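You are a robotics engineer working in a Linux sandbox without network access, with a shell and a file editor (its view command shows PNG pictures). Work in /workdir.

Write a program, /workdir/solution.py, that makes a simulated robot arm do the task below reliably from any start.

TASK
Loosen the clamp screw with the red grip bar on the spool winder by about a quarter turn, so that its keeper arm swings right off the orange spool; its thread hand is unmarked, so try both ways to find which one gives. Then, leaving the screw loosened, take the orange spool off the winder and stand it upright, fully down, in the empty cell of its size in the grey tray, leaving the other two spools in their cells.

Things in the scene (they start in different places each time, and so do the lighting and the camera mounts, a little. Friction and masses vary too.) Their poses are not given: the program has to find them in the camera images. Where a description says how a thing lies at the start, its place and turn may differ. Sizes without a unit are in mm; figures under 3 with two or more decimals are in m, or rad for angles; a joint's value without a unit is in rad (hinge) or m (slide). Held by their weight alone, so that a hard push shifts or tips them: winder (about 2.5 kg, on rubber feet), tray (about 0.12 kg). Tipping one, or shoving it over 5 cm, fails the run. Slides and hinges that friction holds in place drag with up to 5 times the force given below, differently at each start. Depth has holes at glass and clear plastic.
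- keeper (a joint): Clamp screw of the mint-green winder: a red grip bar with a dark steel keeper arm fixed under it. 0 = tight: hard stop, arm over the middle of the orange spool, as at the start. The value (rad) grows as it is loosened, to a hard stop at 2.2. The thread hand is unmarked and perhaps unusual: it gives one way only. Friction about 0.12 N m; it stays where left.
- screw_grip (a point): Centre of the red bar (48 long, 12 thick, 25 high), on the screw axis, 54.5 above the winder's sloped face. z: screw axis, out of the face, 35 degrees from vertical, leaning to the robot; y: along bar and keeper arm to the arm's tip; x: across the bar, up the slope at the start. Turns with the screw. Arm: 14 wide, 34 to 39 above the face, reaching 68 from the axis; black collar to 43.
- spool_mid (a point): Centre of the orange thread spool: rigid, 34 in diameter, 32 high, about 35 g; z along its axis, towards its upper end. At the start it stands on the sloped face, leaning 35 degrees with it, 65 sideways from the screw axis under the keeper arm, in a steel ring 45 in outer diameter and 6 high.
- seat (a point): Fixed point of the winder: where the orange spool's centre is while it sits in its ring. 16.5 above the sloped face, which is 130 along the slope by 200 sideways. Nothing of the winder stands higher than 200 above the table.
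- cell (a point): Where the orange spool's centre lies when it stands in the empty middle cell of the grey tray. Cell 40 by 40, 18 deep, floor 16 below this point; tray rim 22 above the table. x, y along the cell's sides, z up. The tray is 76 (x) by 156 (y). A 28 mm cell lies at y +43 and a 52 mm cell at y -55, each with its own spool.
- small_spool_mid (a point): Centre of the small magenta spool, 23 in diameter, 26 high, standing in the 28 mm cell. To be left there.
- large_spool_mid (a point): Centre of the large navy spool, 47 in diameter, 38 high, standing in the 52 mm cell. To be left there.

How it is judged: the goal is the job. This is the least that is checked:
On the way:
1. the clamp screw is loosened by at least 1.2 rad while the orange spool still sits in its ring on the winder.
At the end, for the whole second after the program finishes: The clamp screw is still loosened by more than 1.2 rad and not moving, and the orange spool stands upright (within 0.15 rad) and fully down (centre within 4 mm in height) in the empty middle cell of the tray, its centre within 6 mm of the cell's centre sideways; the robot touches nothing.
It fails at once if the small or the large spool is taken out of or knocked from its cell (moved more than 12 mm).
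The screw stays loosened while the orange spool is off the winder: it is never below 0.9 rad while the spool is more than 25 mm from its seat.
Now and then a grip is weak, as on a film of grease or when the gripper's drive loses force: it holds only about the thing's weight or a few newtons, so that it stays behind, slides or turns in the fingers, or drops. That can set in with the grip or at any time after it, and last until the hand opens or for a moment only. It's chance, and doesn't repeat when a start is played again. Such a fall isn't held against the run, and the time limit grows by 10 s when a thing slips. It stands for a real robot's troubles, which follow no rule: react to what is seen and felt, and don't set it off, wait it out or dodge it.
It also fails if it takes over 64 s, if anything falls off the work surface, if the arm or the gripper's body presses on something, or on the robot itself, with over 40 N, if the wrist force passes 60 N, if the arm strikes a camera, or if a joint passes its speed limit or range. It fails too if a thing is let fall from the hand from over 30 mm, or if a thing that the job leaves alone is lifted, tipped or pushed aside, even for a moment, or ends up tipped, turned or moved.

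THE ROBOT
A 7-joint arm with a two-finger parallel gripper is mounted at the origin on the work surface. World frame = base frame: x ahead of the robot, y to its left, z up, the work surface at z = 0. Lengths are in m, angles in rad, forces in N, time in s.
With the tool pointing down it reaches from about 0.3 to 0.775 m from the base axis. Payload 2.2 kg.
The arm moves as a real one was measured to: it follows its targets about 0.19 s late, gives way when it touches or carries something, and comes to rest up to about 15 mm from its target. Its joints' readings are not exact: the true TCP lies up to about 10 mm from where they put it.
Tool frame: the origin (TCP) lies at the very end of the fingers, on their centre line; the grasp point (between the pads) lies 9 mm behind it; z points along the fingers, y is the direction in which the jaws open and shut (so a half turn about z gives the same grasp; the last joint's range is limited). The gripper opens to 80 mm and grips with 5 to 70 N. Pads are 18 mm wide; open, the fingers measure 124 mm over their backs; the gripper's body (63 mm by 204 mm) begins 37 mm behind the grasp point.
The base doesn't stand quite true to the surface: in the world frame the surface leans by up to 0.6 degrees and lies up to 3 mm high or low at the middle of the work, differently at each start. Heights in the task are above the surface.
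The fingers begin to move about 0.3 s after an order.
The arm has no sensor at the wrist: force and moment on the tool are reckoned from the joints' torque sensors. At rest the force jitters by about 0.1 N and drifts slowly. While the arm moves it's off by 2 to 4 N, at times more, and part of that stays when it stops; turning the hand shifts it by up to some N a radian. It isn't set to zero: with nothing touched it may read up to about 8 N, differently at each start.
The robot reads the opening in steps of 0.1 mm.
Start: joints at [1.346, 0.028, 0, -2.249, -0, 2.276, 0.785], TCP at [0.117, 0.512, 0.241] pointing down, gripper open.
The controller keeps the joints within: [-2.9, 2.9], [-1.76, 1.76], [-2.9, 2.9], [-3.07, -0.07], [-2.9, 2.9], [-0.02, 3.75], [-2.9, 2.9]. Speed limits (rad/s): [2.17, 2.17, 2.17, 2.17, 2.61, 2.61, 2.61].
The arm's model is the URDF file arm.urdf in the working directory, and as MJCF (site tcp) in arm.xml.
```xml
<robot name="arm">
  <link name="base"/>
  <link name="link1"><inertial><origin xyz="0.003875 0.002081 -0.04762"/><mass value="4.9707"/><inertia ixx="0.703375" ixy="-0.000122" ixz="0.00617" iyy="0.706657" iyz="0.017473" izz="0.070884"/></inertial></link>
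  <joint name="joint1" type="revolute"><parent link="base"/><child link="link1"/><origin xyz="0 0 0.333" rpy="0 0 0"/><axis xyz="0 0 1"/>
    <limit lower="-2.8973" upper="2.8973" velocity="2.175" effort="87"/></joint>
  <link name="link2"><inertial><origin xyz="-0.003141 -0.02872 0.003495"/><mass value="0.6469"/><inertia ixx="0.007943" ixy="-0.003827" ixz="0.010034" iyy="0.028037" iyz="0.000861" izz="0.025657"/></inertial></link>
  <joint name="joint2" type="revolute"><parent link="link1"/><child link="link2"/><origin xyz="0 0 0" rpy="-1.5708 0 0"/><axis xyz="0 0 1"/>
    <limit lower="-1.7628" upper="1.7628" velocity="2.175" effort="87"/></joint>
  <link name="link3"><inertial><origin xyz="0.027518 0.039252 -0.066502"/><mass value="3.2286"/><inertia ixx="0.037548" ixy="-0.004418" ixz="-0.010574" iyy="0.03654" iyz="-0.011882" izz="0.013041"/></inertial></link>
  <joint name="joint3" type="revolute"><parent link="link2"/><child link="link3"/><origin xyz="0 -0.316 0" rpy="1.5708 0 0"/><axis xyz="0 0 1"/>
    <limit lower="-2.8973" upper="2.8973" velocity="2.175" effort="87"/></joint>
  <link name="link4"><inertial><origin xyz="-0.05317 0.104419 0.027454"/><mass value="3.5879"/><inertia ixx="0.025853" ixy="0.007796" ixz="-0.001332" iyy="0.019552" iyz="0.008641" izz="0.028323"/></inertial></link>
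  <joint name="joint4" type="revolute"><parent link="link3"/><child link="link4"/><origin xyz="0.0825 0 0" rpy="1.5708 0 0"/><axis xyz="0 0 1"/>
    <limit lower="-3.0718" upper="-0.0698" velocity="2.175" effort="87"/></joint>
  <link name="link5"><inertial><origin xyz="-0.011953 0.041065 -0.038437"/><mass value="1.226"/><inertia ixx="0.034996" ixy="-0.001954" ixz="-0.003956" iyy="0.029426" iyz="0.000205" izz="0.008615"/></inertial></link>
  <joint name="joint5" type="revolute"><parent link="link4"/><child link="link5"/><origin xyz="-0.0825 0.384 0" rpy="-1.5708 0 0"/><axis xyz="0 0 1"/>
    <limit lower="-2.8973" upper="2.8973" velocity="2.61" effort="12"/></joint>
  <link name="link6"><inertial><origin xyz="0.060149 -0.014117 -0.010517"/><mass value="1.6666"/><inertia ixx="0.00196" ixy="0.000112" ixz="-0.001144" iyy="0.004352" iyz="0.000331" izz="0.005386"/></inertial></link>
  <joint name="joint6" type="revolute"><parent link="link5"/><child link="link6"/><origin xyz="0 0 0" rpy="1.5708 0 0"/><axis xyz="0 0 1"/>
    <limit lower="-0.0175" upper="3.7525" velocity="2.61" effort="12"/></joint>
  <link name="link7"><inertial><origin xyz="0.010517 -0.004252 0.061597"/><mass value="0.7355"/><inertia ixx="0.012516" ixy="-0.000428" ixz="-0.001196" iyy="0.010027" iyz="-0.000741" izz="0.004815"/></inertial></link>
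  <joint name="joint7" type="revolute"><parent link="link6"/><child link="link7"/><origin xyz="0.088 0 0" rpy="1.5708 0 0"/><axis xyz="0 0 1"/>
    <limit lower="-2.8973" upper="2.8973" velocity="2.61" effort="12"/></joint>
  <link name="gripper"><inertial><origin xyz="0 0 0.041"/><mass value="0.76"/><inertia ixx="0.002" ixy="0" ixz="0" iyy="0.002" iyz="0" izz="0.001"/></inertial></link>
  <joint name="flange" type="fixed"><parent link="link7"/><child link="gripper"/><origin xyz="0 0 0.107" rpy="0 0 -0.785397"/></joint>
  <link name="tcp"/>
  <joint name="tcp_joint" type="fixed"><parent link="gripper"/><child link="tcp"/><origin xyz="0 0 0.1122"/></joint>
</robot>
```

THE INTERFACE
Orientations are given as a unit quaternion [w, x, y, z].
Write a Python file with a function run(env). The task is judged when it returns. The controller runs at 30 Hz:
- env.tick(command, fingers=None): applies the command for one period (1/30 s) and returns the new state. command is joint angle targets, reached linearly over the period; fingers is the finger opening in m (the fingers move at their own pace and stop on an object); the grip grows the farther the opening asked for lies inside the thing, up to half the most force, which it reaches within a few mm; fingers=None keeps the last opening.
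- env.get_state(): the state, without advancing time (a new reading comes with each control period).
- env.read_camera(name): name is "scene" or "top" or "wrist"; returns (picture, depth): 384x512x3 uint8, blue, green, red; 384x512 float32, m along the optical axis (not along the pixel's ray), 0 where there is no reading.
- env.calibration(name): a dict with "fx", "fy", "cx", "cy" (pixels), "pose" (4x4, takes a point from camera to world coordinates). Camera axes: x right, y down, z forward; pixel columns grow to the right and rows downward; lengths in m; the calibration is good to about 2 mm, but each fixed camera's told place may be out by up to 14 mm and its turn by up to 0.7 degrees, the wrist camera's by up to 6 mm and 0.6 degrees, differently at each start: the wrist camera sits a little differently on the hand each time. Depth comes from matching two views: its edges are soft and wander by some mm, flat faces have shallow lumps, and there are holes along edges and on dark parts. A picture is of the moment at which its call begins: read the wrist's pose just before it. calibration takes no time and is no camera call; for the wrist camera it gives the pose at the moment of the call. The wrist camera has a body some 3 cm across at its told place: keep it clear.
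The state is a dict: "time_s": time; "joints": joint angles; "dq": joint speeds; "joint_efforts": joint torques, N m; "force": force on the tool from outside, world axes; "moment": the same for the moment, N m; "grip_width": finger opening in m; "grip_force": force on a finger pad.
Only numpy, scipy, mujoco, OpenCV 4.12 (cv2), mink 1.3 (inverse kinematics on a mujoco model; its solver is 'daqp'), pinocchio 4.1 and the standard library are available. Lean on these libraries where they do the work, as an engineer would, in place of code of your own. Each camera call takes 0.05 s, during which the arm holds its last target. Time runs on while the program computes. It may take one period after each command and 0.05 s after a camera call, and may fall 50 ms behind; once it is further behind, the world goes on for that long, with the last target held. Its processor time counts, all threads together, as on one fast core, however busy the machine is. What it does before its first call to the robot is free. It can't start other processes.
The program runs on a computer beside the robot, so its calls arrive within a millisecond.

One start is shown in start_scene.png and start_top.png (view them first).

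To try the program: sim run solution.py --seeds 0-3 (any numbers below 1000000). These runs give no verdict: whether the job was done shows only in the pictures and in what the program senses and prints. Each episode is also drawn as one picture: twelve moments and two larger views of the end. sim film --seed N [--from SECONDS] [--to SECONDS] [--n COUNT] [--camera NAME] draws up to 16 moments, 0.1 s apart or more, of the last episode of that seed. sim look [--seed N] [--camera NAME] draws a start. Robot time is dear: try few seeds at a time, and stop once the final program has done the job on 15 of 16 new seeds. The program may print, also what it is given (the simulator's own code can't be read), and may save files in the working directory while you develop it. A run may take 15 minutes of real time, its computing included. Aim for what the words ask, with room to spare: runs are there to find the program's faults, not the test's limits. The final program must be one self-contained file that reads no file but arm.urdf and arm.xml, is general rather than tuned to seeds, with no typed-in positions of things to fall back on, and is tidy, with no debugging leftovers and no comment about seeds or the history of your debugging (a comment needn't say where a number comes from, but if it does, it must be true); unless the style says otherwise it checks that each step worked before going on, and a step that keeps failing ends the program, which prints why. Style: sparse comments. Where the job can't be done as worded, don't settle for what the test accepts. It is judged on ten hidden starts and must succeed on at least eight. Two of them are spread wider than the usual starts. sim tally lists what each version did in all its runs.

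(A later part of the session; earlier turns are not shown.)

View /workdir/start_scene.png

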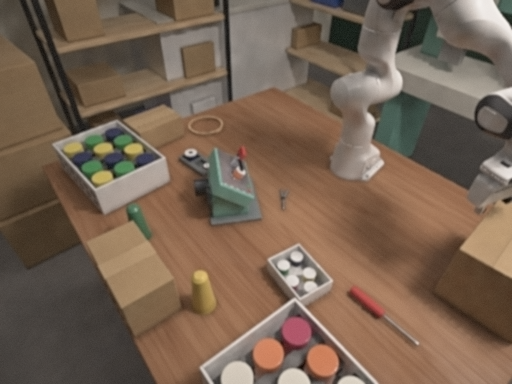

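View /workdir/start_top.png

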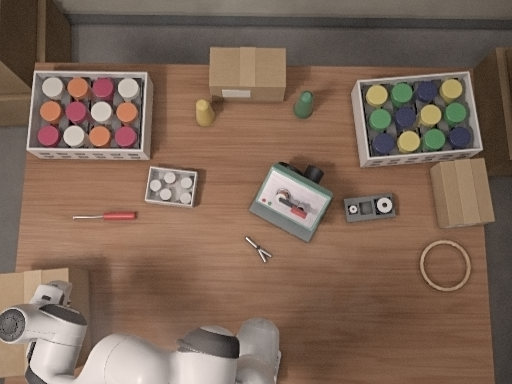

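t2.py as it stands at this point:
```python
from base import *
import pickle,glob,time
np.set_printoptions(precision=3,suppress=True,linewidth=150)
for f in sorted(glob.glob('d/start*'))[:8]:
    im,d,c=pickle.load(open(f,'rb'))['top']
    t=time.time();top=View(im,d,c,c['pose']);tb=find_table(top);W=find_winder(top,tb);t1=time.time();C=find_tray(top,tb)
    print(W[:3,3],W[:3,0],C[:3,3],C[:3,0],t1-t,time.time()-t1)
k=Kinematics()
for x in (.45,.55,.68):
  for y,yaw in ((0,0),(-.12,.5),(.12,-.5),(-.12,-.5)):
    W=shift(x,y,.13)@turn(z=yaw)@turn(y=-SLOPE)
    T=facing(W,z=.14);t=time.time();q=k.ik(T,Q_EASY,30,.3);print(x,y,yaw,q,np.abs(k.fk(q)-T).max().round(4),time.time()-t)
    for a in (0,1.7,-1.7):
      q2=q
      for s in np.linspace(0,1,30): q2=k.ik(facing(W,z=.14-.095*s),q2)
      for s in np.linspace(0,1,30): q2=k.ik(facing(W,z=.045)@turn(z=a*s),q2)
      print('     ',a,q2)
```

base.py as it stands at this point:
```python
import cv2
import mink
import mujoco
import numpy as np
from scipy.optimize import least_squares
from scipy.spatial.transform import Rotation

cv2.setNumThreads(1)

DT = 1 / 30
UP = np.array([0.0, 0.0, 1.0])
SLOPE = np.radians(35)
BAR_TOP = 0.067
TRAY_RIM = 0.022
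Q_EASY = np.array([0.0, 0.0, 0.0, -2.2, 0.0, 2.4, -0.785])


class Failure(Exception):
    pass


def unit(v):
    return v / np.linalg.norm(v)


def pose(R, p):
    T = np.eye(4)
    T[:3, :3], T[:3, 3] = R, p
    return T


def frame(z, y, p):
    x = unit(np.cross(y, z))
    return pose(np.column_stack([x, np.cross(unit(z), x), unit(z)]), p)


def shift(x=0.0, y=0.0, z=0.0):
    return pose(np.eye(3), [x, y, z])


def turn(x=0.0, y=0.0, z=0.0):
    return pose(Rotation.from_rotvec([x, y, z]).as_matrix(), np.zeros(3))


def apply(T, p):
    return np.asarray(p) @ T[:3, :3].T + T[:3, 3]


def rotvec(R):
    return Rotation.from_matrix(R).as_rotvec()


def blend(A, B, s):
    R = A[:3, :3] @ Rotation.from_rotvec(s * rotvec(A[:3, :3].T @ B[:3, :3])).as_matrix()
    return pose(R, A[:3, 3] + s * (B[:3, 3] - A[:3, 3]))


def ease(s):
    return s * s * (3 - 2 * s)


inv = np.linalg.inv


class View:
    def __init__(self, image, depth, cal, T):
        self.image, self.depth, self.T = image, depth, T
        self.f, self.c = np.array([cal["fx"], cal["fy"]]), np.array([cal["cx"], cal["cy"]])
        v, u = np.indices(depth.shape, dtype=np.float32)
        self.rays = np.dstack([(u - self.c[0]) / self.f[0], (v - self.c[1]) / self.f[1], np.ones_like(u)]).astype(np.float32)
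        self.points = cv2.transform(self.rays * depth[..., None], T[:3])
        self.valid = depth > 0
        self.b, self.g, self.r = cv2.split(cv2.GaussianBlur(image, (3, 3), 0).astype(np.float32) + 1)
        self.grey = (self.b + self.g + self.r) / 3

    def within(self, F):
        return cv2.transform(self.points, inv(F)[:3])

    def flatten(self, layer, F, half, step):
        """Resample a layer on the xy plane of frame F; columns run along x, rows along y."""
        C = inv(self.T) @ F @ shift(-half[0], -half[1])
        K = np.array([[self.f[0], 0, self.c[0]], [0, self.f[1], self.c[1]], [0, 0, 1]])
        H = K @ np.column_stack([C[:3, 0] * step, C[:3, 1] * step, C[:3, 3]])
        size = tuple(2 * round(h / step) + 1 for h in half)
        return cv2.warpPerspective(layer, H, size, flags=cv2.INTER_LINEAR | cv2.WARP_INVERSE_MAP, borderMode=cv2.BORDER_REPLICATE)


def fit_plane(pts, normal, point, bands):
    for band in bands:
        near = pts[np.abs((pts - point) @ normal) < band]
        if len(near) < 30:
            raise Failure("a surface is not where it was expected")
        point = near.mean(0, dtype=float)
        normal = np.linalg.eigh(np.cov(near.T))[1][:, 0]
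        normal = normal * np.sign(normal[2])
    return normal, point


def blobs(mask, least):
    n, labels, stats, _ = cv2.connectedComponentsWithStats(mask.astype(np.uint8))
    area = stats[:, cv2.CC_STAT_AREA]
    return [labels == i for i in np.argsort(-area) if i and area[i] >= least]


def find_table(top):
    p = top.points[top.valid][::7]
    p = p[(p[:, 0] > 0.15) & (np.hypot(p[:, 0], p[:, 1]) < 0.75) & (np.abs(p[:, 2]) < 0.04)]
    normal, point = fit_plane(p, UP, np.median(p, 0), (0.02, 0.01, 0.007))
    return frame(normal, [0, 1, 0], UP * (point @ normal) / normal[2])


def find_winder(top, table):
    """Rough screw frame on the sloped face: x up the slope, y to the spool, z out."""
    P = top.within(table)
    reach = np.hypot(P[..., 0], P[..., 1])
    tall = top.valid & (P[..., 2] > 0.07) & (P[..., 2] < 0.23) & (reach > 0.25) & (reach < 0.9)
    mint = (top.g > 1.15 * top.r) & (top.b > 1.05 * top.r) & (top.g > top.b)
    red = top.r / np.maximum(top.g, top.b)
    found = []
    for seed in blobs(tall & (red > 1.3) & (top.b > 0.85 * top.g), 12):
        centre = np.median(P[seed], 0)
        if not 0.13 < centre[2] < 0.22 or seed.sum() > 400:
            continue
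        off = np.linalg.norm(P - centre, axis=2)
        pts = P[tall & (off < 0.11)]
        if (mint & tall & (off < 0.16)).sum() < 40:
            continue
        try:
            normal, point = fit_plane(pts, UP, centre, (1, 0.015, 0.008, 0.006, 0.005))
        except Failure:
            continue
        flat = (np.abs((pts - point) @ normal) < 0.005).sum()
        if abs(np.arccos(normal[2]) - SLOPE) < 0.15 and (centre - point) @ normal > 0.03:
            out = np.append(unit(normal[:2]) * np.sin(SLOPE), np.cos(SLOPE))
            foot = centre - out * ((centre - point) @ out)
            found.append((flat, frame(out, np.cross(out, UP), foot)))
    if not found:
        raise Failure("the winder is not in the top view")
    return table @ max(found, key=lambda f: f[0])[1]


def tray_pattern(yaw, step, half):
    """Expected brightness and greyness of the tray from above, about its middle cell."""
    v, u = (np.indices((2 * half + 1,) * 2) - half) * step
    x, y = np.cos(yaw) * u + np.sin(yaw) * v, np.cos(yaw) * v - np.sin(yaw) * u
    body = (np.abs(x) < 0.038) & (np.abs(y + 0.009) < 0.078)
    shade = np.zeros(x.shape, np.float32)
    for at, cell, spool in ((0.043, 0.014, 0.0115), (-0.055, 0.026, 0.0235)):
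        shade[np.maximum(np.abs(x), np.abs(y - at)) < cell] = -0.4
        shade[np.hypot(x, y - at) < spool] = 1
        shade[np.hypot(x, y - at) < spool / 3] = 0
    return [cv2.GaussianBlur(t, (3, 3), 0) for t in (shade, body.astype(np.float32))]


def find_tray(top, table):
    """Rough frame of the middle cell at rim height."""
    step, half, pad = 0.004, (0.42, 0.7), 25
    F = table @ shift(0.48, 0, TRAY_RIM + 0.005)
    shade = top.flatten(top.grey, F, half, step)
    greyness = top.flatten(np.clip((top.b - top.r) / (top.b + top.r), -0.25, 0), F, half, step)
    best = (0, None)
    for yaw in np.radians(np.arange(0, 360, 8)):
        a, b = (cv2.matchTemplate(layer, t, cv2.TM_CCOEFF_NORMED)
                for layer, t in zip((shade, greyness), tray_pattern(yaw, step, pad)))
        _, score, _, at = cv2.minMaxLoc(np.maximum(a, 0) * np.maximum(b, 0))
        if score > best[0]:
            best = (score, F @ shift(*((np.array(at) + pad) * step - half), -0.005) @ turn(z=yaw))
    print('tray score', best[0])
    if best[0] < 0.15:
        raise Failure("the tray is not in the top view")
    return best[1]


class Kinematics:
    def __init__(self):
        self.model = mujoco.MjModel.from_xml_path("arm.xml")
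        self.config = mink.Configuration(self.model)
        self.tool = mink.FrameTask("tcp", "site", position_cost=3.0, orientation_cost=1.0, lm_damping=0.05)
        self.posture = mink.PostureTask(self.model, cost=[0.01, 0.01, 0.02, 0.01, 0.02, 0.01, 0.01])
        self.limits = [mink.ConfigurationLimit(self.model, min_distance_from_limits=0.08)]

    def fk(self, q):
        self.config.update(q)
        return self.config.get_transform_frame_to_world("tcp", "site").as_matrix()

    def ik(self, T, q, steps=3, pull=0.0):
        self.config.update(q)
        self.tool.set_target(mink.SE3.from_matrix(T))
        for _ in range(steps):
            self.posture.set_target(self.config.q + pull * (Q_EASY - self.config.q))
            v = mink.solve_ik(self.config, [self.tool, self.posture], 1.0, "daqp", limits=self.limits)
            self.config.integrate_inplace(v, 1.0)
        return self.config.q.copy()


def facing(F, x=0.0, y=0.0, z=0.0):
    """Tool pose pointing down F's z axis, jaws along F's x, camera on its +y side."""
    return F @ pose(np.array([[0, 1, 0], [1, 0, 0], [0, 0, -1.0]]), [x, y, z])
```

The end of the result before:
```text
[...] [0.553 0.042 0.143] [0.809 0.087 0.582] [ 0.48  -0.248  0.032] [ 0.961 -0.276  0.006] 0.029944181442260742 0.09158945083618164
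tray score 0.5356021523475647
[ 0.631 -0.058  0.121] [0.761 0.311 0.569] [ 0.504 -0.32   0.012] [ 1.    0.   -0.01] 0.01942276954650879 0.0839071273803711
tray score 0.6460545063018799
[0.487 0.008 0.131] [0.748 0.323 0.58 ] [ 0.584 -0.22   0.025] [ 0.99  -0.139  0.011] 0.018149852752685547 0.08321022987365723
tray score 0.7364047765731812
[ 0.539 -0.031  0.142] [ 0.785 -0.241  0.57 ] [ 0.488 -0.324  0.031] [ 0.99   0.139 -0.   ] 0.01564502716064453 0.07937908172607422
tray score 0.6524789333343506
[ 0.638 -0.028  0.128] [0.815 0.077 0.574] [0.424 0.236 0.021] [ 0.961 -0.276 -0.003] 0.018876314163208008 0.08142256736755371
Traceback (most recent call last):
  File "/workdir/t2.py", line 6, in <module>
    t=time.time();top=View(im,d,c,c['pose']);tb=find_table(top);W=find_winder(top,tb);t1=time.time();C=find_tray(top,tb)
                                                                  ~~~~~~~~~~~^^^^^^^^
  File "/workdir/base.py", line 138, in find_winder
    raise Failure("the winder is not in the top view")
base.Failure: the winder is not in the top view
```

```bash
cd /workdir; cat > t3.py <<'E'
from base import *
import pickle,glob,time
for f in sorted(glob.glob('d/start*'))[:8]:
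    im,d,c=pickle.load(open(f,'rb'))['top']
    top=View(im,d,c,c['pose']);tb=find_table(top);P=top.within(tb)
    m=(abs(P[...,0]-.56)<.15)&(abs(P[...,1])<.14)&(P[...,2]>.07)&top.valid
    print([int((m&(top.g>k*top.r)&(top.b>top.r)).sum()) for k in (1.03,1.06,1.1,1.15)],[int((m&(top.r>k*top.g)&(top.b>.85*top.g)).sum()) for k in (1.15,1.2,1.3,1.4)])
E
python t3.py
```

```text
[497, 437, 365, 264] [247, 189, 143, 114]
[606, 604, 395, 135] [201, 152, 111, 90]
[665, 646, 514, 411] [341, 233, 152, 137]
[575, 528, 374, 210] [193, 145, 109, 87]
[799, 697, 415, 210] [161, 134, 113, 91]
[188, 164, 101, 0] [159, 118, 84, 58]
[404, 309, 252, 141] [150, 118, 73, 53]
[728, 619, 501, 361] [326, 239, 164, 135]
```

```bash
cd /workdir; sed -i 's/mint = (top.g > 1.15 \* top.r).*/mint = (top.g > 1.03 * top.r) \& (top.b > 0.97 * top.r)/; s/(red > 1.3) & (top.b > 0.85 \* top.g), 12/(red > 1.25) \& (top.b > 0.85 * top.g), 12/; s/(off < 0.16)).sum() < 40/(off < 0.16)).sum() < 20/' base.py; python t2.py
```

```text
tray score 0.7399177551269531
[0.552 0.042 0.142] [0.809 0.084 0.582] [ 0.48  -0.248  0.032] [ 0.961 -0.276  0.006] 0.02310633659362793 0.0834507942199707
tray score 0.5356021523475647
[ 0.631 -0.059  0.121] [0.761 0.311 0.569] [ 0.504 -0.32   0.012] [ 1.    0.   -0.01] 0.018094301223754883 0.08146452903747559
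tray score 0.6460545063018799
[0.486 0.007 0.13 ] [0.748 0.322 0.58 ] [ 0.584 -0.22   0.025] [ 0.99  -0.139  0.011] 0.022969722747802734 0.0787959098815918
tray score 0.7364047765731812
[ 0.539 -0.031  0.142] [ 0.785 -0.243  0.57 ] [ 0.488 -0.324  0.031] [ 0.99   0.139 -0.   ] 0.01850414276123047 0.08293914794921875
tray score 0.6524789333343506
[ 0.638 -0.028  0.128] [0.815 0.077 0.574] [0.424 0.236 0.021] [ 0.961 -0.276 -0.003] 0.015516519546508789 0.08069396018981934
tray score 0.66700679063797
[0.642 0.052 0.134] [ 0.799 -0.182  0.572] [0.496 0.356 0.023] [ 0.99  -0.139 -0.002] 0.017494678497314453 0.07683086395263672
tray score 0.6294121742248535
[0.523 0.012 0.124] [0.812 0.147 0.564] [ 0.468 -0.272  0.016] [ 0.961 -0.276 -0.01 ] 0.01750040054321289 0.07945084571838379
tray score 0.5883027911186218
[ 0.498 -0.067  0.127] [0.807 0.059 0.587] [ 0.508 -0.356  0.019] [0.961 0.276 0.018] 0.017116785049438477 0.08645081520080566
0.45 0 0 [ 0.63  -0.852 -0.95  -2.992 -1.481  2.672  0.189] 0.0022 0.003191232681274414
      0 [ 1.189 -0.556 -1.474 -2.741 -2.034  2.798  0.739]
      1.7 [ 1.204 -1.019 -1.54  -2.804 -2.015  2.406  2.164]
      -1.7 [ 1.104 -0.171 -1.304 -2.615 -2.395  3.107 -0.345]
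0.45 -0.12 0.5 [ 0.18  -0.549 -0.745 -2.845  0.394  2.719 -2.169] 0.0002 0.002427339553833008
      0 [ 0.974 -0.411 -1.353 -2.76   0.728  3.02  -2.433]
      1.7 [ 0.882 -0.258 -1.218 -2.708  1.089  2.898 -0.993]
      -1.7 [ 0.992 -0.804 -1.724 -2.713 -1.056  2.915 -2.817]
0.45 0.12 -0.5 [-0.18  -0.549  0.745 -2.845 -0.394  2.719  0.598] 0.0002 0.002101898193359375
      0 [-0.974 -0.411  1.353 -2.76  -0.728  3.02   0.862]
      1.7 [-0.982 -0.501  1.451 -2.8   -0.281  3.071  2.23 ]
      -1.7 [-0.882 -0.258  1.218 -2.708 -1.089  2.898 -0.578]
0.45 -0.12 -0.5 [-0.281 -0.536 -0.069 -2.992 -0.997  2.998  0.318] 0.0004 0.0020596981048583984
      0 [-0.673 -0.052  0.285 -2.614 -2.096  3.082  1.411]
      1.7 [ 0.898 -0.251 -1.3   -2.682 -1.943  2.864  2.816]
      -1.7 [-0.728 -0.053  0.341 -2.613 -2.1    3.084 -0.283]
0.55 0 0 [-0.    -0.248 -0.    -2.845 -0.     3.208 -0.785] 0.0 0.0018994808197021484
      0 [-0.     0.143  0.    -2.677  0.     3.43  -0.786]
      1.7 [-0.213  0.148  0.257 -2.673  0.192  3.432  0.743]
      -1.7 [ 0.213  0.148 -0.257 -2.673 -0.191  3.432 -2.314]
0.55 -0.12 0.5 [-0.152 -0.132 -0.233 -2.528  0.956  2.604 -2.466] 0.0003 0.0020525455474853516
      0 [-0.058  0.151 -0.212 -2.391  1.301  2.686 -2.71 ]
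      1.7 [-0.028  0.152 -0.242 -2.391  1.305  2.682 -1.012]
      -1.7 [-1.736  0.776  1.247 -2.446 -0.902  2.935 -2.817]
0.55 0.12 -0.5 [ 0.152 -0.132  0.233 -2.528 -0.956  2.604  0.896] 0.0003 0.002312898635864258
      0 [ 0.058  0.151  0.212 -2.391 -1.301  2.686  1.14 ]
      1.7 [ 0.368  0.147 -0.104 -2.396 -1.256  2.726  2.817]
      -1.7 [ 0.028  0.152  0.242 -2.391 -1.305  2.682 -0.559]
0.55 -0.12 -0.5 [-0.951 -0.298  0.792 -2.764 -0.292  3.127 -0.113] 0.0004 0.0020380020141601562
      0 [-2.249 -0.336  2.003 -2.592 -0.487  3.348  0.089]
      1.7 [-2.283 -0.302  2.14  -2.618 -0.002  3.347  1.368]
      -1.7 [-2.266 -0.375  1.932 -2.511 -1.001  3.356 -1.139]
0.68 0 0 [-0.     0.097  0.    -2.429 -0.     3.136 -0.785] 0.0 0.0020639896392822266
      0 [ 0.     0.398 -0.    -2.239 -0.     3.248 -0.785]
      1.7 [ 0.083  0.404 -0.002 -2.21   0.509  3.235  0.474]
      -1.7 [-0.083  0.404  0.002 -2.21  -0.509  3.235 -2.045]
0.68 -0.12 0.5 [-0.461  0.195  0.164 -2.142  0.87   2.613 -2.299] 0.0003 0.0021109580993652344
      0 [-0.407  0.438  0.204 -2.008  0.947  2.753 -2.362]
      1.7 [-0.28   0.432  0.066 -1.998  1.025  2.713 -0.704]
      -1.7 [-1.336  0.928  1.101 -2.02  -0.846  2.796 -2.817]
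0.68 0.12 -0.5 [ 0.461  0.195 -0.164 -2.142 -0.871  2.613  0.729] 0.0003 0.0020599365234375
      0 [ 0.407  0.438 -0.204 -2.008 -0.947  2.753  0.791]
      1.7 [ 0.558  0.454 -0.365 -2.022 -0.836  2.8    2.425]
      -1.7 [ 0.28   0.432 -0.066 -1.998 -1.025  2.713 -0.867]
0.68 -0.12 -0.5 [ 0.097  0.139 -0.277 -2.286 -0.828  2.935  0.321] 0.0004 0.002015829086303711
      0 [ 0.071  0.433 -0.312 -2.098 -0.876  3.07   0.398]
      1.7 [ 0.276  0.46  -0.495 -2.145 -0.528  3.129  1.829]
      -1.7 [-0.124  0.421 -0.113 -2.068 -1.068  3.008 -1.17 ]
```

```bash
cd /workdir; cat > plan.py <<'E'


def choose_posture(kin, poses, spare):
    """Joints for the first pose from which the rest follow most easily, with `spare` room in the last joint."""
    lo, hi = kin.model.jnt_range.T
    best = (np.inf, None)
    for swivel in (0.0, -0.5, 0.5, -1.0, 1.0):
        for wrist in (0.0, -0.7, 0.7):
            seed = Q_EASY + [np.arctan2(poses[0][1, 3], poses[0][0, 3]) + swivel, 0.2, -swivel, 0, wrist, 0.4, -wrist]
            path = [kin.ik(poses[0], seed, 14)]
            for A, B in zip(poses, poses[1:]):
                for s in (0.33, 0.67, 1):
                    path.append(kin.ik(blend(A, B, s), path[-1], 3))
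            path = np.array(path)
            miss = sum(np.abs(kin.fk(q) - T).max() for q, T in zip(path[::3], poses))
            room = np.minimum(path - lo, hi - path) - [0.5, 0.3, 0.5, 0.25, 0.5, 0.25, spare]
            cost = (30 * miss + np.abs(np.diff(path, axis=0)).sum() + 10 * np.maximum(-room, 0).max(0).sum()
                    + 0.3 * np.abs(path[0, [0, 2, 4]]).sum())
            if cost < best[0]:
                best = (cost, path[0], path)
    return best
E
cat > t4.py <<'E'
exec(open('base.py').read()+open('plan.py').read())
import time
np.set_printoptions(precision=2,suppress=True,linewidth=150)
k=Kinematics()
def sv(q):
    k.config.update(q);J=k.config.get_frame_jacobian('tcp','site').copy();J[:3]*=3;return np.linalg.svd(J)[1][-1]
for x in (.45,.5,.55,.66):
  for y,yaw in ((0,0),(-.1,.5),(.1,-.5),(-.1,-.5),(.1,.5),(0,.2)):
    W=shift(x,y,.13)@turn(z=yaw)@turn(y=-SLOPE)
    t=time.time();c,q,p=choose_posture(k,[facing(W,z=.115),facing(W,z=.047),facing(W,y=.065,z=.09),facing(W,y=.065,z=.02)],1.85)
    print(x,y,yaw,round(c,1),q,p[3],round(sv(p[3]),2),round(time.time()-t,2))
E
python t4.py
```

```text
0.45 0 0 13.2 [-0.05 -0.41 -0.27 -2.99 -1.21  3.23  0.12] [-1.07 -0.12  0.97 -2.97 -0.37  3.54 -0.47] 0.08 0.07
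0.45 -0.1 0.5 8.3 [ 0.67 -0.98 -1.42 -2.81 -0.97  2.67 -1.18] [ 1.01 -0.74 -1.71 -2.75 -1.03  2.98 -1.08] 0.22 0.06
0.45 0.1 -0.5 4.5 [-0.55 -0.71  1.2  -2.88  0.35  2.85  0.03] [-0.99 -0.55  1.54 -2.83  0.25  3.11  0.09] 0.26 0.06
0.45 -0.1 -0.5 9.3 [ 0.13 -0.45 -0.46 -2.89 -1.45  2.86  0.73] [ 0.13 -0.09 -0.47 -2.67 -1.96  3.    1.28] 0.12 0.06
0.45 0.1 0.5 10.6 [ 0.23 -0.19 -0.46 -2.69 -1.99  3.49  0.57] [ 0.45  0.03 -0.59 -2.82 -1.05  3.57 -0.31] 0.09 0.06
0.45 0 0.2 12.3 [-1.   -0.3   0.54 -2.82 -1.67  3.65  0.39] [-0.96 -0.03  0.66 -2.91 -0.8   3.56 -0.44] 0.09 0.06
0.5 0 0 7.8 [-0.03 -0.28 -0.01 -2.96 -0.12  3.29 -0.69] [-0.15  0.04  0.16 -2.84  0.02  3.48 -0.81] 0.11 0.06
0.5 -0.1 0.5 5.9 [-2.23  1.05  1.62 -2.66 -1.13  2.6  -1.01] [-1.95  0.92  1.37 -2.57 -1.26  2.82 -0.88] 0.24 0.06
0.5 0.1 -0.5 3.8 [-0.79 -0.6   1.31 -2.75  0.22  2.91  0.07] [-1.26 -0.53  1.7  -2.69  0.13  3.11  0.13] 0.28 0.06
0.5 -0.1 -0.5 6.5 [-0.41 -0.26  0.13 -2.77 -1.25  3.04  0.66] [-0.53  0.03  0.22 -2.54 -1.82  3.02  1.19] 0.13 0.06
0.5 0.1 0.5 5.9 [ 0.06 -0.04 -0.26 -2.54 -1.94  3.54  0.57] [ 0.11  0.15 -0.25 -2.61 -1.26  3.54 -0.08] 0.08 0.06
0.5 0 0.2 10.0 [ 0.19 -0.12 -0.54 -2.58 -2.04  3.43  0.78] [ 0.41  0.11 -0.69 -2.72 -0.98  3.54 -0.21] 0.09 0.06
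0.55 0 0 9.9 [-0.   -0.12 -0.19 -2.72 -0.94  3.26 -0.02] [-0.46  0.19  0.29 -2.31 -2.19  3.21  1.23] 0.07 0.06
0.55 -0.1 0.5 5.6 [-2.04  0.85  1.55 -2.55 -0.91  2.76 -1.11] [-1.72  0.76  1.25 -2.46 -0.97  2.95 -1.03] 0.26 0.06
0.55 0.1 -0.5 3.2 [ 1.03 -0.1  -0.71 -2.51 -1.15  2.6   0.99] [ 0.96  0.17 -0.75 -2.43 -1.18  2.84  1.06] 0.21 0.06
0.55 -0.1 -0.5 4.0 [-0.25 -0.11  0.01 -2.61 -1.25  2.99  0.68] [-0.29  0.14  0.02 -2.42 -1.65  3.01  1.05] 0.13 0.06
0.55 0.1 0.5 6.2 [-0.12  0.1  -0.05 -2.33 -2.06  3.56  0.74] [-0.22  0.27  0.09 -2.36 -1.58  3.47  0.24] 0.05 0.06
0.55 0 0.2 5.8 [-0.12  0.03 -0.19 -2.4  -2.06  3.47  0.87] [-0.12  0.19 -0.15 -2.54 -1.1   3.46 -0.08] 0.06 0.06
0.66 0 0 2.6 [-0.    0.13  0.   -2.45 -0.    3.2  -0.79] [ 0.    0.35 -0.   -2.32 -0.    3.28 -0.79] 0.15 0.06
0.66 -0.1 0.5 3.8 [-1.65  1.01  1.4  -2.19 -1.06  2.61 -0.97] [-1.45  1.05  1.22 -2.08 -1.14  2.71 -0.91] 0.31 0.06
0.66 0.1 -0.5 2.1 [ 0.39  0.19 -0.15 -2.2  -0.95  2.68  0.78] [ 0.36  0.38 -0.19 -2.09 -1.03  2.78  0.84] 0.25 0.06
0.66 -0.1 -0.5 2.1 [ 0.17  0.16 -0.34 -2.3  -0.94  2.96  0.45] [ 0.15  0.38 -0.37 -2.16 -0.99  3.07  0.53] 0.14 0.06
0.66 0.1 0.5 4.5 [-1.23  0.61  1.23 -2.29 -1.03  2.93 -0.53] [-0.91  0.68  0.92 -2.14 -1.16  3.   -0.4 ] 0.19 0.06
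0.66 0 0.2 3.7 [-0.99  0.23  0.93 -2.44 -0.07  3.16 -1.03] [-0.51  0.4   0.46 -2.3  -0.15  3.25 -0.97] 0.18 0.06
```

```bash
cd /workdir; cat > plan.py <<'E'

    def follow(self, q, A, B, count, steps=2):
        """Joint path along the straight line from pose A to pose B; the last joint does the twisting."""
        twist = rotvec(A[:3, :3].T @ B[:3, :3])[2] / count
        path = [q]
        for i in range(count):
            seed = path[-1].copy()
            seed[6] = np.clip(seed[6] + twist, -2.8, 2.8)
            path.append(self.ik(blend(A, B, (i + 1) / count), seed, steps))
        return np.array(path)

    def agility(self, q):
        self.config.update(q)
        J = self.config.get_frame_jacobian("tcp", "site") * np.repeat([3.0, 1.0], 3)[:, None]
        return np.linalg.svd(J, compute_uv=False)[-1]

    def posture_for(self, poses, now, spare):
        """Joints for the first pose from which the rest follow well, leaving `spare` room in the last joint."""
        lo, hi = self.model.jnt_range.T
        bearing = np.arctan2(poses[0][1, 3], poses[0][0, 3])
        best = (np.inf, None)
        for swivel, lean in ((0, 0.1), (0.7, 0.4), (-0.7, 0.4), (1.3, 0.7), (-1.3, 0.7), (1.0, -0.7), (-1.0, -0.7)):
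            for wrist in (0.0, -1.0, 1.0):
                seed = np.array([bearing + swivel, lean, -swivel, -2.4, wrist, 2.7, 0.0])
                x = self.fk(seed)[:3, :2].T @ poses[0][:3, 0]
                seed[6] = np.clip(np.arctan2(x[1], x[0]), -2.7, 2.7)
                path = [self.ik(poses[0], seed, 12)]
                for A, B in zip(poses, poses[1:]):
                    path.extend(self.follow(path[-1], A, B, 3, 3)[1:])
                path = np.array(path)
                miss = sum(np.abs(self.fk(q) - T).max() for q, T in zip(path[::3], poses))
                room = np.minimum(path - lo, hi - path) - [0.5, 0.3, 0.5, 0.25, 0.5, 0.25, spare]
                stiff = max(0, 0.2 - min(self.agility(q) for q in path[::3]))
                cost = (50 * miss + np.abs(np.diff(path, axis=0)).sum() + 10 * np.maximum(-room, 0).max(0).sum()
                        + 25 * stiff + 0.3 * np.abs(path[0] - now).sum())
                if cost < best[0]:
                    best = (cost, path[0], path)
        return best
E
python - <<'E'
s=open('base.py').read()
a,b=s.split("\n\ndef facing")
open('base.py','w').write(a+open('plan.py').read()+"\n\ndef facing"+b)
E
cat > t4.py <<'E'
from base import *
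import time
np.set_printoptions(precision=2,suppress=True,linewidth=150)
k=Kinematics()
q0=np.array([1.346, 0.028, 0, -2.249, -0, 2.276, 0.785])
for x in (.45,.5,.55,.66):
  for y,yaw in ((0,0),(-.1,.5),(.1,-.5),(-.1,-.5),(.1,.5),(0,.2)):
    W=shift(x,y,.13)@turn(z=yaw)@turn(y=-SLOPE)
    t=time.time();c,q,p=k.posture_for([facing(W,z=.115),facing(W,z=.047),facing(W,y=.065,z=.09),facing(W,y=.065,z=.02)],q0,1.85)
    print(x,y,yaw,round(c,1),q,p[3],round(k.agility(p[3]),2),round(time.time()-t,2))
E
python t4.py
```

```text
0.45 0 0 17.9 [ 1.99  0.49 -2.35 -2.86 -1.57  3.66  0.64] [ 1.7   0.22 -1.88 -2.94 -0.69  3.59 -0.18] 0.09 0.09
0.45 -0.1 0.5 11.3 [ 0.67 -0.96 -1.41 -2.82 -0.95  2.68 -1.19] [ 1.01 -0.72 -1.7  -2.75 -1.    2.99 -1.11] 0.23 0.08
0.45 0.1 -0.5 5.7 [-0.64 -0.88  1.37 -2.84  0.81  2.75 -0.28] [-1.01 -0.65  1.67 -2.78  0.8   3.05 -0.31] 0.25 0.08
0.45 -0.1 -0.5 7.7 [-2.29  0.94  2.01 -2.9  -1.7   2.25  0.72] [-2.06  0.72  1.71 -2.76 -1.92  2.42  0.91] 0.29 0.09
0.45 0.1 0.5 13.6 [-0.49 -0.18  0.24 -2.73 -1.79  3.6   0.39] [-0.38  0.03  0.25 -2.83 -1.01  3.55 -0.36] 0.09 0.09
0.45 0 0.2 16.3 [-0.7  -0.26  0.24 -2.81 -1.73  3.56  0.43] [-0.63 -0.03  0.34 -2.92 -0.77  3.55 -0.46] 0.09 0.09
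0.5 0 0 13.2 [-0.04 -0.28 -0.01 -2.96 -0.18  3.29 -0.65] [-0.22  0.04  0.23 -2.84  0.04  3.48 -0.82] 0.11 0.09
0.5 -0.1 0.5 8.5 [ 0.89 -0.87 -1.49 -2.69 -0.91  2.75 -1.15] [ 1.24 -0.71 -1.8  -2.62 -0.94  3.   -1.08] 0.24 0.09
0.5 0.1 -0.5 4.7 [ 2.38  0.55 -1.9  -2.76  0.02  2.91  0.21] [ 1.87  0.5  -1.48 -2.7  -0.08  3.11  0.29] 0.27 0.09
0.5 -0.1 -0.5 9.2 [-0.26 -0.25 -0.02 -2.76 -1.31  3.01  0.7 ] [-0.33  0.03  0.03 -2.54 -1.82  3.03  1.2 ] 0.12 0.08
0.5 0.1 0.5 11.7 [-0.52 -0.04  0.31 -2.54 -1.91  3.56  0.54] [-0.44  0.14  0.31 -2.64 -1.15  3.48 -0.22] 0.07 0.08
0.5 0 0.2 13.6 [-0.6  -0.11  0.22 -2.63 -1.82  3.5   0.57] [-0.47  0.07  0.23 -2.76 -0.76  3.49 -0.44] 0.08 0.08
0.55 0 0 13.9 [ 1.55  0.16 -1.81 -2.46 -1.93  3.43  1.03] [ 0.85  0.31 -1.07 -2.55 -1.06  3.52  0.23] 0.11 0.08
0.55 -0.1 0.5 7.2 [ 1.1  -0.81 -1.59 -2.55 -0.85  2.79 -1.14] [ 1.44 -0.73 -1.9  -2.47 -0.9   2.98 -1.08] 0.26 0.08
0.55 0.1 -0.5 3.2 [ 1.1  -0.1  -0.78 -2.51 -1.16  2.59  0.99] [ 1.03  0.18 -0.82 -2.43 -1.16  2.85  1.05] 0.2 0.09
0.55 -0.1 -0.5 5.7 [ 1.08 -0.39 -1.27 -2.58 -1.54  2.65  0.8 ] [ 1.61 -0.45 -1.83 -2.44 -1.77  2.63  0.95] 0.27 0.09
0.55 0.1 0.5 8.5 [-0.64  0.12  0.5  -2.3  -2.22  3.52  0.89] [-0.63  0.34  0.55 -2.22 -2.18  3.36  0.8 ] 0.08 0.09
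0.55 0 0.2 9.0 [-0.87  0.04  0.58 -2.38 -2.16  3.45  0.97] [-0.94  0.3   0.71 -2.31 -2.1   3.25  0.83] 0.08 0.09
0.66 0 0 5.9 [-1.23  0.37  1.12 -2.31 -1.33  2.94  0.23] [-0.99  0.59  0.91 -2.13 -1.6   2.86  0.41] 0.2 0.09
0.66 -0.1 0.5 5.1 [-1.65  1.    1.4  -2.19 -1.05  2.62 -0.98] [-1.44  1.04  1.22 -2.08 -1.13  2.71 -0.91] 0.31 0.08
0.66 0.1 -0.5 2.5 [ 0.46  0.2  -0.22 -2.2  -0.94  2.69  0.77] [ 0.42  0.38 -0.25 -2.1  -1.    2.79  0.82] 0.24 0.08
0.66 -0.1 -0.5 3.7 [-0.8   0.2   0.65 -2.26 -1.21  2.83  0.62] [-0.73  0.43  0.57 -2.1  -1.45  2.79  0.77] 0.23 0.08
0.66 0.1 0.5 6.9 [-1.26  0.66  1.27 -2.28 -1.12  2.88 -0.47] [-0.96  0.74  0.99 -2.12 -1.26  2.94 -0.34] 0.2 0.08
0.66 0 0.2 5.9 [-1.4   0.57  1.26 -2.3  -1.3   2.9  -0.12] [-1.11  0.7   1.   -2.13 -1.5   2.9   0.04] 0.19 0.08
```

```bash
cd /workdir; cat > t5.py <<'E'
from base import *
np.set_printoptions(precision=2,suppress=True,linewidth=150)
k=Kinematics();rng=np.random.default_rng(0)
lo,hi=k.model.jnt_range.T
for x,y,yaw in ((.46,0,0),(.5,0,0),(.5,0,.2),(.55,.1,.4)):
    W=shift(x,y,.13)@turn(z=yaw)@turn(y=-SLOPE);T=facing(W,z=.047);R=[]
    for i in range(600):
        s=rng.uniform(lo+.2,hi-.2);s[3]=-2.5;s[5]=2.8;s[1]=abs(s[1])
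        q=k.ik(T,s,40)
        if np.abs(k.fk(q)-T).max()<1e-3 and q[1]>0:R.append([*q,k.agility(q)])
    R=np.array(R);print(x,y,yaw)
    for b in np.arange(-3,3,.4):
      for sg in (1,-1):
        r=R[(R[:,6]>b)&(R[:,6]<b+.4)&(R[:,0]*sg>0)]
        if len(r):print('  ',r[r[:,7].argmax()])
E
python t5.py
```

```text
0.46 0 0
   [ 1.93  0.28 -1.69 -2.65  2.17  3.02 -2.61  0.13]
   [ 1.91  0.67 -1.63 -2.74  2.    2.7  -2.21  0.24]
   [ 1.92  1.39 -1.55 -2.82  2.07  2.09 -1.87  0.4 ]
   [ 1.93  1.56 -1.53 -2.83  2.12  1.95 -1.79  0.4 ]
   [-1.46  0.36  1.68 -2.85  0.95  3.67 -1.69  0.13]
   [-1.63  0.2   1.8  -2.91  0.66  3.57 -1.38  0.08]
   [ 2.79  0.05 -2.81 -2.96 -0.06  3.52 -0.73  0.11]
   [-2.78  0.05  2.8  -2.96  0.07  3.52 -0.84  0.11]
   [ 1.64  0.2  -1.8  -2.91 -0.65  3.57 -0.21  0.08]
   [ 1.46  0.36 -1.68 -2.85 -0.95  3.67  0.12  0.13]
   [-1.93  1.63  1.52 -2.84 -2.14  1.9   0.19  0.39]
   [-1.92  1.47  1.54 -2.82 -2.09  2.03  0.26  0.41]
   [-1.91  0.64  1.63 -2.73 -2.    2.72  0.66  0.23]
   [-1.93  0.26  1.7  -2.64 -2.19  3.04  1.07  0.12]
   [-1.95  0.09  1.81 -2.54 -2.6   3.16  1.65  0.05]
   [-2.    0.05  1.9  -2.51 -2.78  3.18  1.88  0.03]
   [ 2.    0.05 -1.9  -2.51  2.79  3.18  2.82  0.03]
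0.5 0 0
   [ 1.47  0.21 -1.27 -2.51  2.15  3.09 -2.66  0.13]
   [ 1.73  0.63 -1.51 -2.61  1.96  2.73 -2.21  0.24]
   [ 1.8   1.52 -1.54 -2.71  2.1   1.99 -1.82  0.45]
   [-1.22  0.39  1.46 -2.7   1.05  3.66 -1.83  0.18]
   [ 1.8   1.61 -1.53 -2.71  2.13  1.91 -1.78  0.44]
   [-1.22  0.37  1.45 -2.71  1.03  3.64 -1.8   0.18]
   [-1.19  0.17  1.34 -2.79  0.63  3.52 -1.36  0.09]
   [ 0.03  0.04 -0.03 -2.84 -0.    3.48 -0.78  0.11]
   [-0.05  0.04  0.06 -2.84  0.01  3.48 -0.79  0.11]
   [ 1.19  0.17 -1.35 -2.79 -0.64  3.52 -0.21  0.09]
   [ 1.22  0.35 -1.45 -2.72 -1.01  3.63  0.19  0.17]
   [-1.81  1.68  1.53 -2.72 -2.15  1.86  0.18  0.42]
   [ 1.22  0.4  -1.46 -2.7  -1.06  3.66  0.26  0.18]
   [-1.8   1.52  1.54 -2.71 -2.1   1.98  0.24  0.45]
   [-1.74  0.68  1.51 -2.62 -1.95  2.69  0.61  0.25]
   [-1.54  0.25  1.33 -2.53 -2.1   3.06  1.01  0.15]
   [-1.06  0.12  0.89 -2.44 -2.4   3.17  1.43  0.08]
   [-0.52  0.09  0.42 -2.39 -2.72  3.21  1.83  0.06]
   [ 0.44  0.09 -0.35 -2.38  2.77  3.22  2.82  0.05]
0.5 0 0.2
   [ 1.64  0.21 -1.5  -2.58  1.92  2.92 -2.64  0.13]
   [ 1.71  1.17 -1.58 -2.68  2.02  2.1  -2.21  0.42]
   [-1.39  0.61  1.58 -2.66  1.18  3.67 -2.3   0.16]
   [ 1.72  1.38 -1.58 -2.7   2.08  1.93 -2.12  0.46]
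   [-1.42  0.45  1.57 -2.71  1.01  3.55 -2.06  0.17]
   [-1.46  0.35  1.55 -2.77  0.72  3.48 -1.76  0.16]
   [-1.49  0.25  1.49 -2.82  0.29  3.45 -1.37  0.12]
   [-1.43  0.16  1.31 -2.83 -0.17  3.45 -0.97  0.08]
   [ 0.42  0.11 -0.71 -2.72 -0.99  3.54 -0.2   0.09]
   [-0.11  0.08 -0.15 -2.75 -0.85  3.5  -0.35  0.08]
   [ 0.88  0.26 -1.2  -2.66 -1.18  3.67  0.05  0.14]
   [-1.86  1.65  1.5  -2.69 -2.05  2.02 -0.07  0.44]
   [-1.78  0.88  1.47 -2.62 -1.9   2.67  0.23  0.26]
   [-1.53  0.36  1.25 -2.5  -2.09  3.13  0.71  0.15]
   [-1.38  0.28  1.13 -2.44 -2.33  3.2   1.02  0.13]
   [-1.24  0.24  1.06 -2.38 -2.66  3.24  1.43  0.12]
   [-1.11  0.2   1.12 -2.36  2.8   3.25  2.44  0.11]
   [-1.1   0.18  1.15 -2.38  2.65  3.24  2.63  0.09]
0.55 0.1 0.4
   [ 0.52  0.16 -0.22 -2.4   1.77  3.06 -2.61  0.11]
   [-0.05  0.17  0.37 -2.38  1.79  3.14 -2.68  0.08]
   [ 1.72  1.13 -1.52 -2.5   1.99  2.14 -2.21  0.44]
   [-0.91  0.41  1.26 -2.49  1.18  3.44 -2.25  0.11]
   [ 1.74  1.55 -1.57 -2.53  2.14  1.8  -2.05  0.49]
   [-0.9   0.33  1.17 -2.58  0.74  3.39 -1.8   0.17]
   [-0.89  0.32  1.16 -2.59  0.68  3.39 -1.74  0.17]
   [-0.86  0.28  1.05 -2.63  0.29  3.38 -1.39  0.16]
   [-0.76  0.24  0.85 -2.64 -0.17  3.38 -0.99  0.13]
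   [-0.57  0.21  0.57 -2.6  -0.61  3.38 -0.6   0.09]
   [ 0.41  0.26 -0.53 -2.43 -1.35  3.54  0.2   0.08]
   [-1.51  1.68  1.52 -2.51 -2.04  2.01 -0.12  0.47]
   [ 0.76  0.37 -0.9  -2.4  -1.37  3.67  0.31  0.13]
   [-1.35  0.75  1.31 -2.43 -1.79  2.81  0.2   0.21]
   [-0.61  0.31  0.56 -2.24 -2.21  3.3   0.96  0.08]
   [-0.55  0.31  0.55 -2.18 -2.53  3.31  1.31  0.11]
   [-0.53  0.32  0.59 -2.14 -2.82  3.32  1.64  0.13]
   [-0.56  0.33  0.76 -2.14  2.82  3.32  2.37  0.15]
   [-0.57  0.32  0.82 -2.16  2.61  3.32  2.6   0.14]
```

```bash
cd /workdir; python - <<'E'
s=open('base.py').read()
s=s.replace("((0, 0.1), (0.7, 0.4), (-0.7, 0.4), (1.3, 0.7), (-1.3, 0.7), (1.0, -0.7), (-1.0, -0.7))","((0, 0.1), (0.7, 0.4), (-0.7, 0.4), (1.4, 0.7), (1.3, -0.8), (1.0, -0.5), (-1.2, -0.7))")
s=s.replace("(0.0, -1.0, 1.0):","(0.0, -1.0, 1.0, -1.9):").replace("25 * stiff","40 * stiff")
open('base.py','w').write(s)
E
python t4.py
cat > ex1.txt <<'E'
import pickle,time
def run(env):
    kin=Kinematics(); log=[]; shots={}
    q=env.get_state()['joints'].copy(); G=[.08]
    def tick(c):
        s=env.tick(c,G[0]); log.append((c.copy(),s)); return s
    def shot(n):
        s=env.get_state();c=env.calibration('wrist');im,d=env.read_camera('wrist');shots[n]=(im,d,c,s)
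    def play(path,dur,hold=20):
        n=int(dur*30)
        for i in range(1,n+1):
            u=ease(i/n)*(len(path)-1);tick(np.array([np.interp(u,np.arange(len(path)),path[:,j]) for j in range(7)]))
        for i in range(hold): tick(path[-1])
        return path[-1]
    def line(q,T,dur,hold=20): return play(kin.follow(q,kin.fk(q),T,20),dur,hold)
    def transit(q,g,dur):
        A,B=kin.fk(q),kin.fk(g);path=[];corr=0
        for s in np.linspace(0,1,30):
            l=q+s*(g-q);T=kin.fk(l);T[:3,3]=A[:3,3]+s*(B[:3,3]-A[:3,3]);T[2,3]+=.06*np.sin(np.pi*s)
            path.append(kin.ik(T,l,6))
        return play(np.array(path),dur)
    c=env.calibration('top');im,d=env.read_camera('top');top=View(im,d,c,c['pose']);shots['top']=(im,d,c,None)
    tb=find_table(top);W=find_winder(top,tb);C=find_tray(top,tb)
    g=kin.posture_for([facing(W,z=.115),facing(W,z=.047),facing(W,y=.065,z=.09),facing(W,y=.065,z=.02)],q,1.85)[1]
    print(g)
    q=line(q,shift(z=.04)@kin.fk(q),.5,0)
    q=transit(q,g,2.5);shot('w1')
    G[0]=.04;q=line(q,facing(W,z=.095),.6,20);shot('w2')
    G[0]=.0;q=line(q,facing(W,y=.065,z=.095),.8,20);shot('w3')
    G[0]=.06;q=line(q,facing(W,y=.065,z=.13),.5,0)
    g=kin.posture_for([facing(C,z=.17),facing(C,z=.0)],q,.5)[1];print(g)
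    q=transit(q,g,2.5);shot('t1')
    q=line(q,facing(C,z=.08),1,20);shot('t2')
    pickle.dump((log,shots,W,C,tb),open(f'/workdir/d/ex1_{W[0,3]:.2f}.pkl','wb'))
E
cat base.py ex1.txt > ex.py; sim run ex.py --seeds 0-2
```

```text
0.45 0 0 8.0 [ 0.82 -0.87 -1.14 -2.94 -1.68  2.6   0.32] [ 1.18 -0.63 -1.47 -2.76 -2.01  2.74  0.68] 0.22 0.14
0.45 -0.1 0.5 12.1 [ 0.65 -0.92 -1.39 -2.83 -0.88  2.71 -1.23] [ 1.01 -0.68 -1.69 -2.77 -0.9   3.02 -1.18] 0.24 0.14
0.45 0.1 -0.5 5.7 [-0.64 -0.88  1.37 -2.84  0.81  2.75 -0.28] [-1.01 -0.65  1.67 -2.78  0.8   3.05 -0.31] 0.25 0.13
0.45 -0.1 -0.5 13.3 [ 0.35 -0.51 -0.67 -2.89 -1.52  2.75  0.74] [ 0.39 -0.12 -0.74 -2.68 -1.94  2.97  1.25] 0.12 0.13
0.45 0.1 0.5 10.5 [ 1.04 -0.85 -1.3  -2.89 -1.5   2.77 -0.22] [ 1.47 -0.65 -1.65 -2.69 -1.92  2.93  0.24] 0.18 0.13
0.45 0 0.2 9.3 [ 0.78 -0.87 -1.24 -2.93 -1.57  2.73 -0.06] [ 1.19 -0.67 -1.58 -2.73 -1.98  2.86  0.38] 0.2 0.12
0.5 0 0 5.7 [ 1.04 -0.79 -1.28 -2.78 -1.7   2.61  0.37] [ 1.41 -0.67 -1.63 -2.62 -1.95  2.7   0.62] 0.25 0.13
0.5 -0.1 0.5 9.1 [ 0.88 -0.82 -1.48 -2.7  -0.83  2.79 -1.21] [ 1.25 -0.67 -1.8  -2.63 -0.84  3.03 -1.16] 0.26 0.12
0.5 0.1 -0.5 4.7 [ 2.37  0.56 -1.89 -2.76  0.06  2.91  0.19] [ 1.87  0.51 -1.48 -2.7  -0.04  3.11  0.26] 0.27 0.13
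0.5 -0.1 -0.5 6.1 [ 0.98 -0.7  -1.19 -2.74 -1.66  2.41  0.78] [ 1.32 -0.47 -1.59 -2.59 -1.84  2.62  0.98] 0.24 0.14
0.5 0.1 0.5 8.8 [ 1.25 -0.79 -1.43 -2.74 -1.49  2.8  -0.2 ] [ 1.65 -0.69 -1.78 -2.56 -1.81  2.91  0.13] 0.17 0.13
0.5 0 0.2 6.3 [ 1.02 -0.79 -1.36 -2.77 -1.6   2.74  0.02] [ 1.4  -0.72 -1.7  -2.6  -1.9   2.81  0.31] 0.21 0.13
0.55 0 0 4.8 [ 1.26 -0.72 -1.42 -2.63 -1.68  2.63  0.39] [ 1.59 -0.72 -1.75 -2.48 -1.89  2.66  0.55] 0.27 0.14
0.55 -0.1 0.5 7.4 [ 1.09 -0.76 -1.58 -2.57 -0.75  2.82 -1.21] [ 1.45 -0.68 -1.91 -2.49 -0.77  3.01 -1.17] 0.28 0.17
0.55 0.1 -0.5 3.2 [ 1.1  -0.1  -0.78 -2.51 -1.16  2.59  0.99] [ 1.03  0.18 -0.82 -2.43 -1.16  2.85  1.05] 0.2 0.14
0.55 -0.1 -0.5 4.3 [ 1.21 -0.62 -1.36 -2.58 -1.64  2.43  0.79] [ 1.55 -0.59 -1.75 -2.45 -1.81  2.52  0.91] 0.31 0.14
0.55 0.1 0.5 7.8 [ 1.45 -0.76 -1.56 -2.59 -1.44  2.81 -0.23] [ 1.8  -0.73 -1.88 -2.42 -1.69  2.89  0.01] 0.18 0.15
0.55 0 0.2 5.3 [ 1.24 -0.75 -1.49 -2.62 -1.58  2.75  0.03] [ 1.57 -0.76 -1.8  -2.46 -1.82  2.78  0.24] 0.22 0.15
0.66 0 0 4.0 [ 1.72 -0.68 -1.76 -2.29 -1.57  2.66  0.3 ] [ 1.94 -0.83 -1.96 -2.14 -1.73  2.63  0.37] 0.29 0.13
0.66 -0.1 0.5 4.5 [ 1.51 -0.92 -1.78 -2.2  -0.94  2.68 -1.04] [ 1.73 -0.96 -1.98 -2.09 -1.02  2.78 -0.97] 0.31 0.13
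0.66 0.1 -0.5 2.5 [ 0.46  0.2  -0.22 -2.2  -0.94  2.69  0.77] [ 0.42  0.38 -0.25 -2.1  -1.    2.79  0.82] 0.24 0.14
0.66 -0.1 -0.5 3.5 [ 1.74 -0.59 -1.78 -2.24 -1.56  2.45  0.72] [ 1.92 -0.76 -1.98 -2.11 -1.72  2.42  0.76] 0.36 0.14
0.66 0.1 0.5 5.2 [ 1.84 -0.76 -1.82 -2.26 -1.24  2.8  -0.41] [ 2.1  -0.84 -2.05 -2.11 -1.39  2.85 -0.29] 0.22 0.13
0.66 0 0.2 4.4 [ 1.68 -0.73 -1.79 -2.29 -1.44  2.76 -0.06] [ 1.92 -0.84 -2.   -2.13 -1.61  2.76  0.05] 0.24 0.14
seed 0: ran (13.51 s, 0.17 s of it while the program computed)
  peaks (forces smoothed over 0.04 s; joint_speed as a share of its limit): {'wrist_N': 0.88, 'joint_speed': 0.42}
  printed:
    tray score 0.7364047765731812
    [ 1.17847433 -0.68550991 -1.26088391 -2.65293427 -1.62370868  2.46842627
      0.65951242]
    [ 1.42409541 -0.68730659 -1.88323123 -2.00151382 -0.76205157  2.09210515
     -1.01974304]
seed 1: ran (13.53 s, 0.2 s of it while the program computed)
  peaks (forces smoothed over 0.04 s; joint_speed as a share of its limit): {'wrist_N': 13.06, 'joint_speed': 0.99}
  printed:
    tray score 0.5356021523475647
    [-1.58787399  0.5672327   1.30165347 -2.41017312 -0.62499744  2.97941031
     -1.0340797 ]
    [-1.58747374  0.67812995  1.13779663 -1.95906893 -0.73165042  2.12810796
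     -0.88469497]
seed 2: ran (13.56 s, 0.23 s of it while the program computed)
  peaks (forces smoothed over 0.04 s; joint_speed as a share of its limit): {'wrist_N': 0.86, 'joint_speed': 0.48}
  printed:
    tray score 0.7399177551269531
    [ 1.30120173 -0.73662491 -1.39644649 -2.62571262 -1.64062868  2.65039527
      0.30312345]
    [ 1.3356288  -0.61600976 -1.74574675 -2.18730427 -0.74239651  2.16716171
     -0.48181028]
seed 0 drawn, picture: /workdir/pics/film_11_0.png
seed 1 drawn, picture: /workdir/pics/film_11_1.png
seed 2 drawn, picture: /workdir/pics/film_11_2.png
3 run
```

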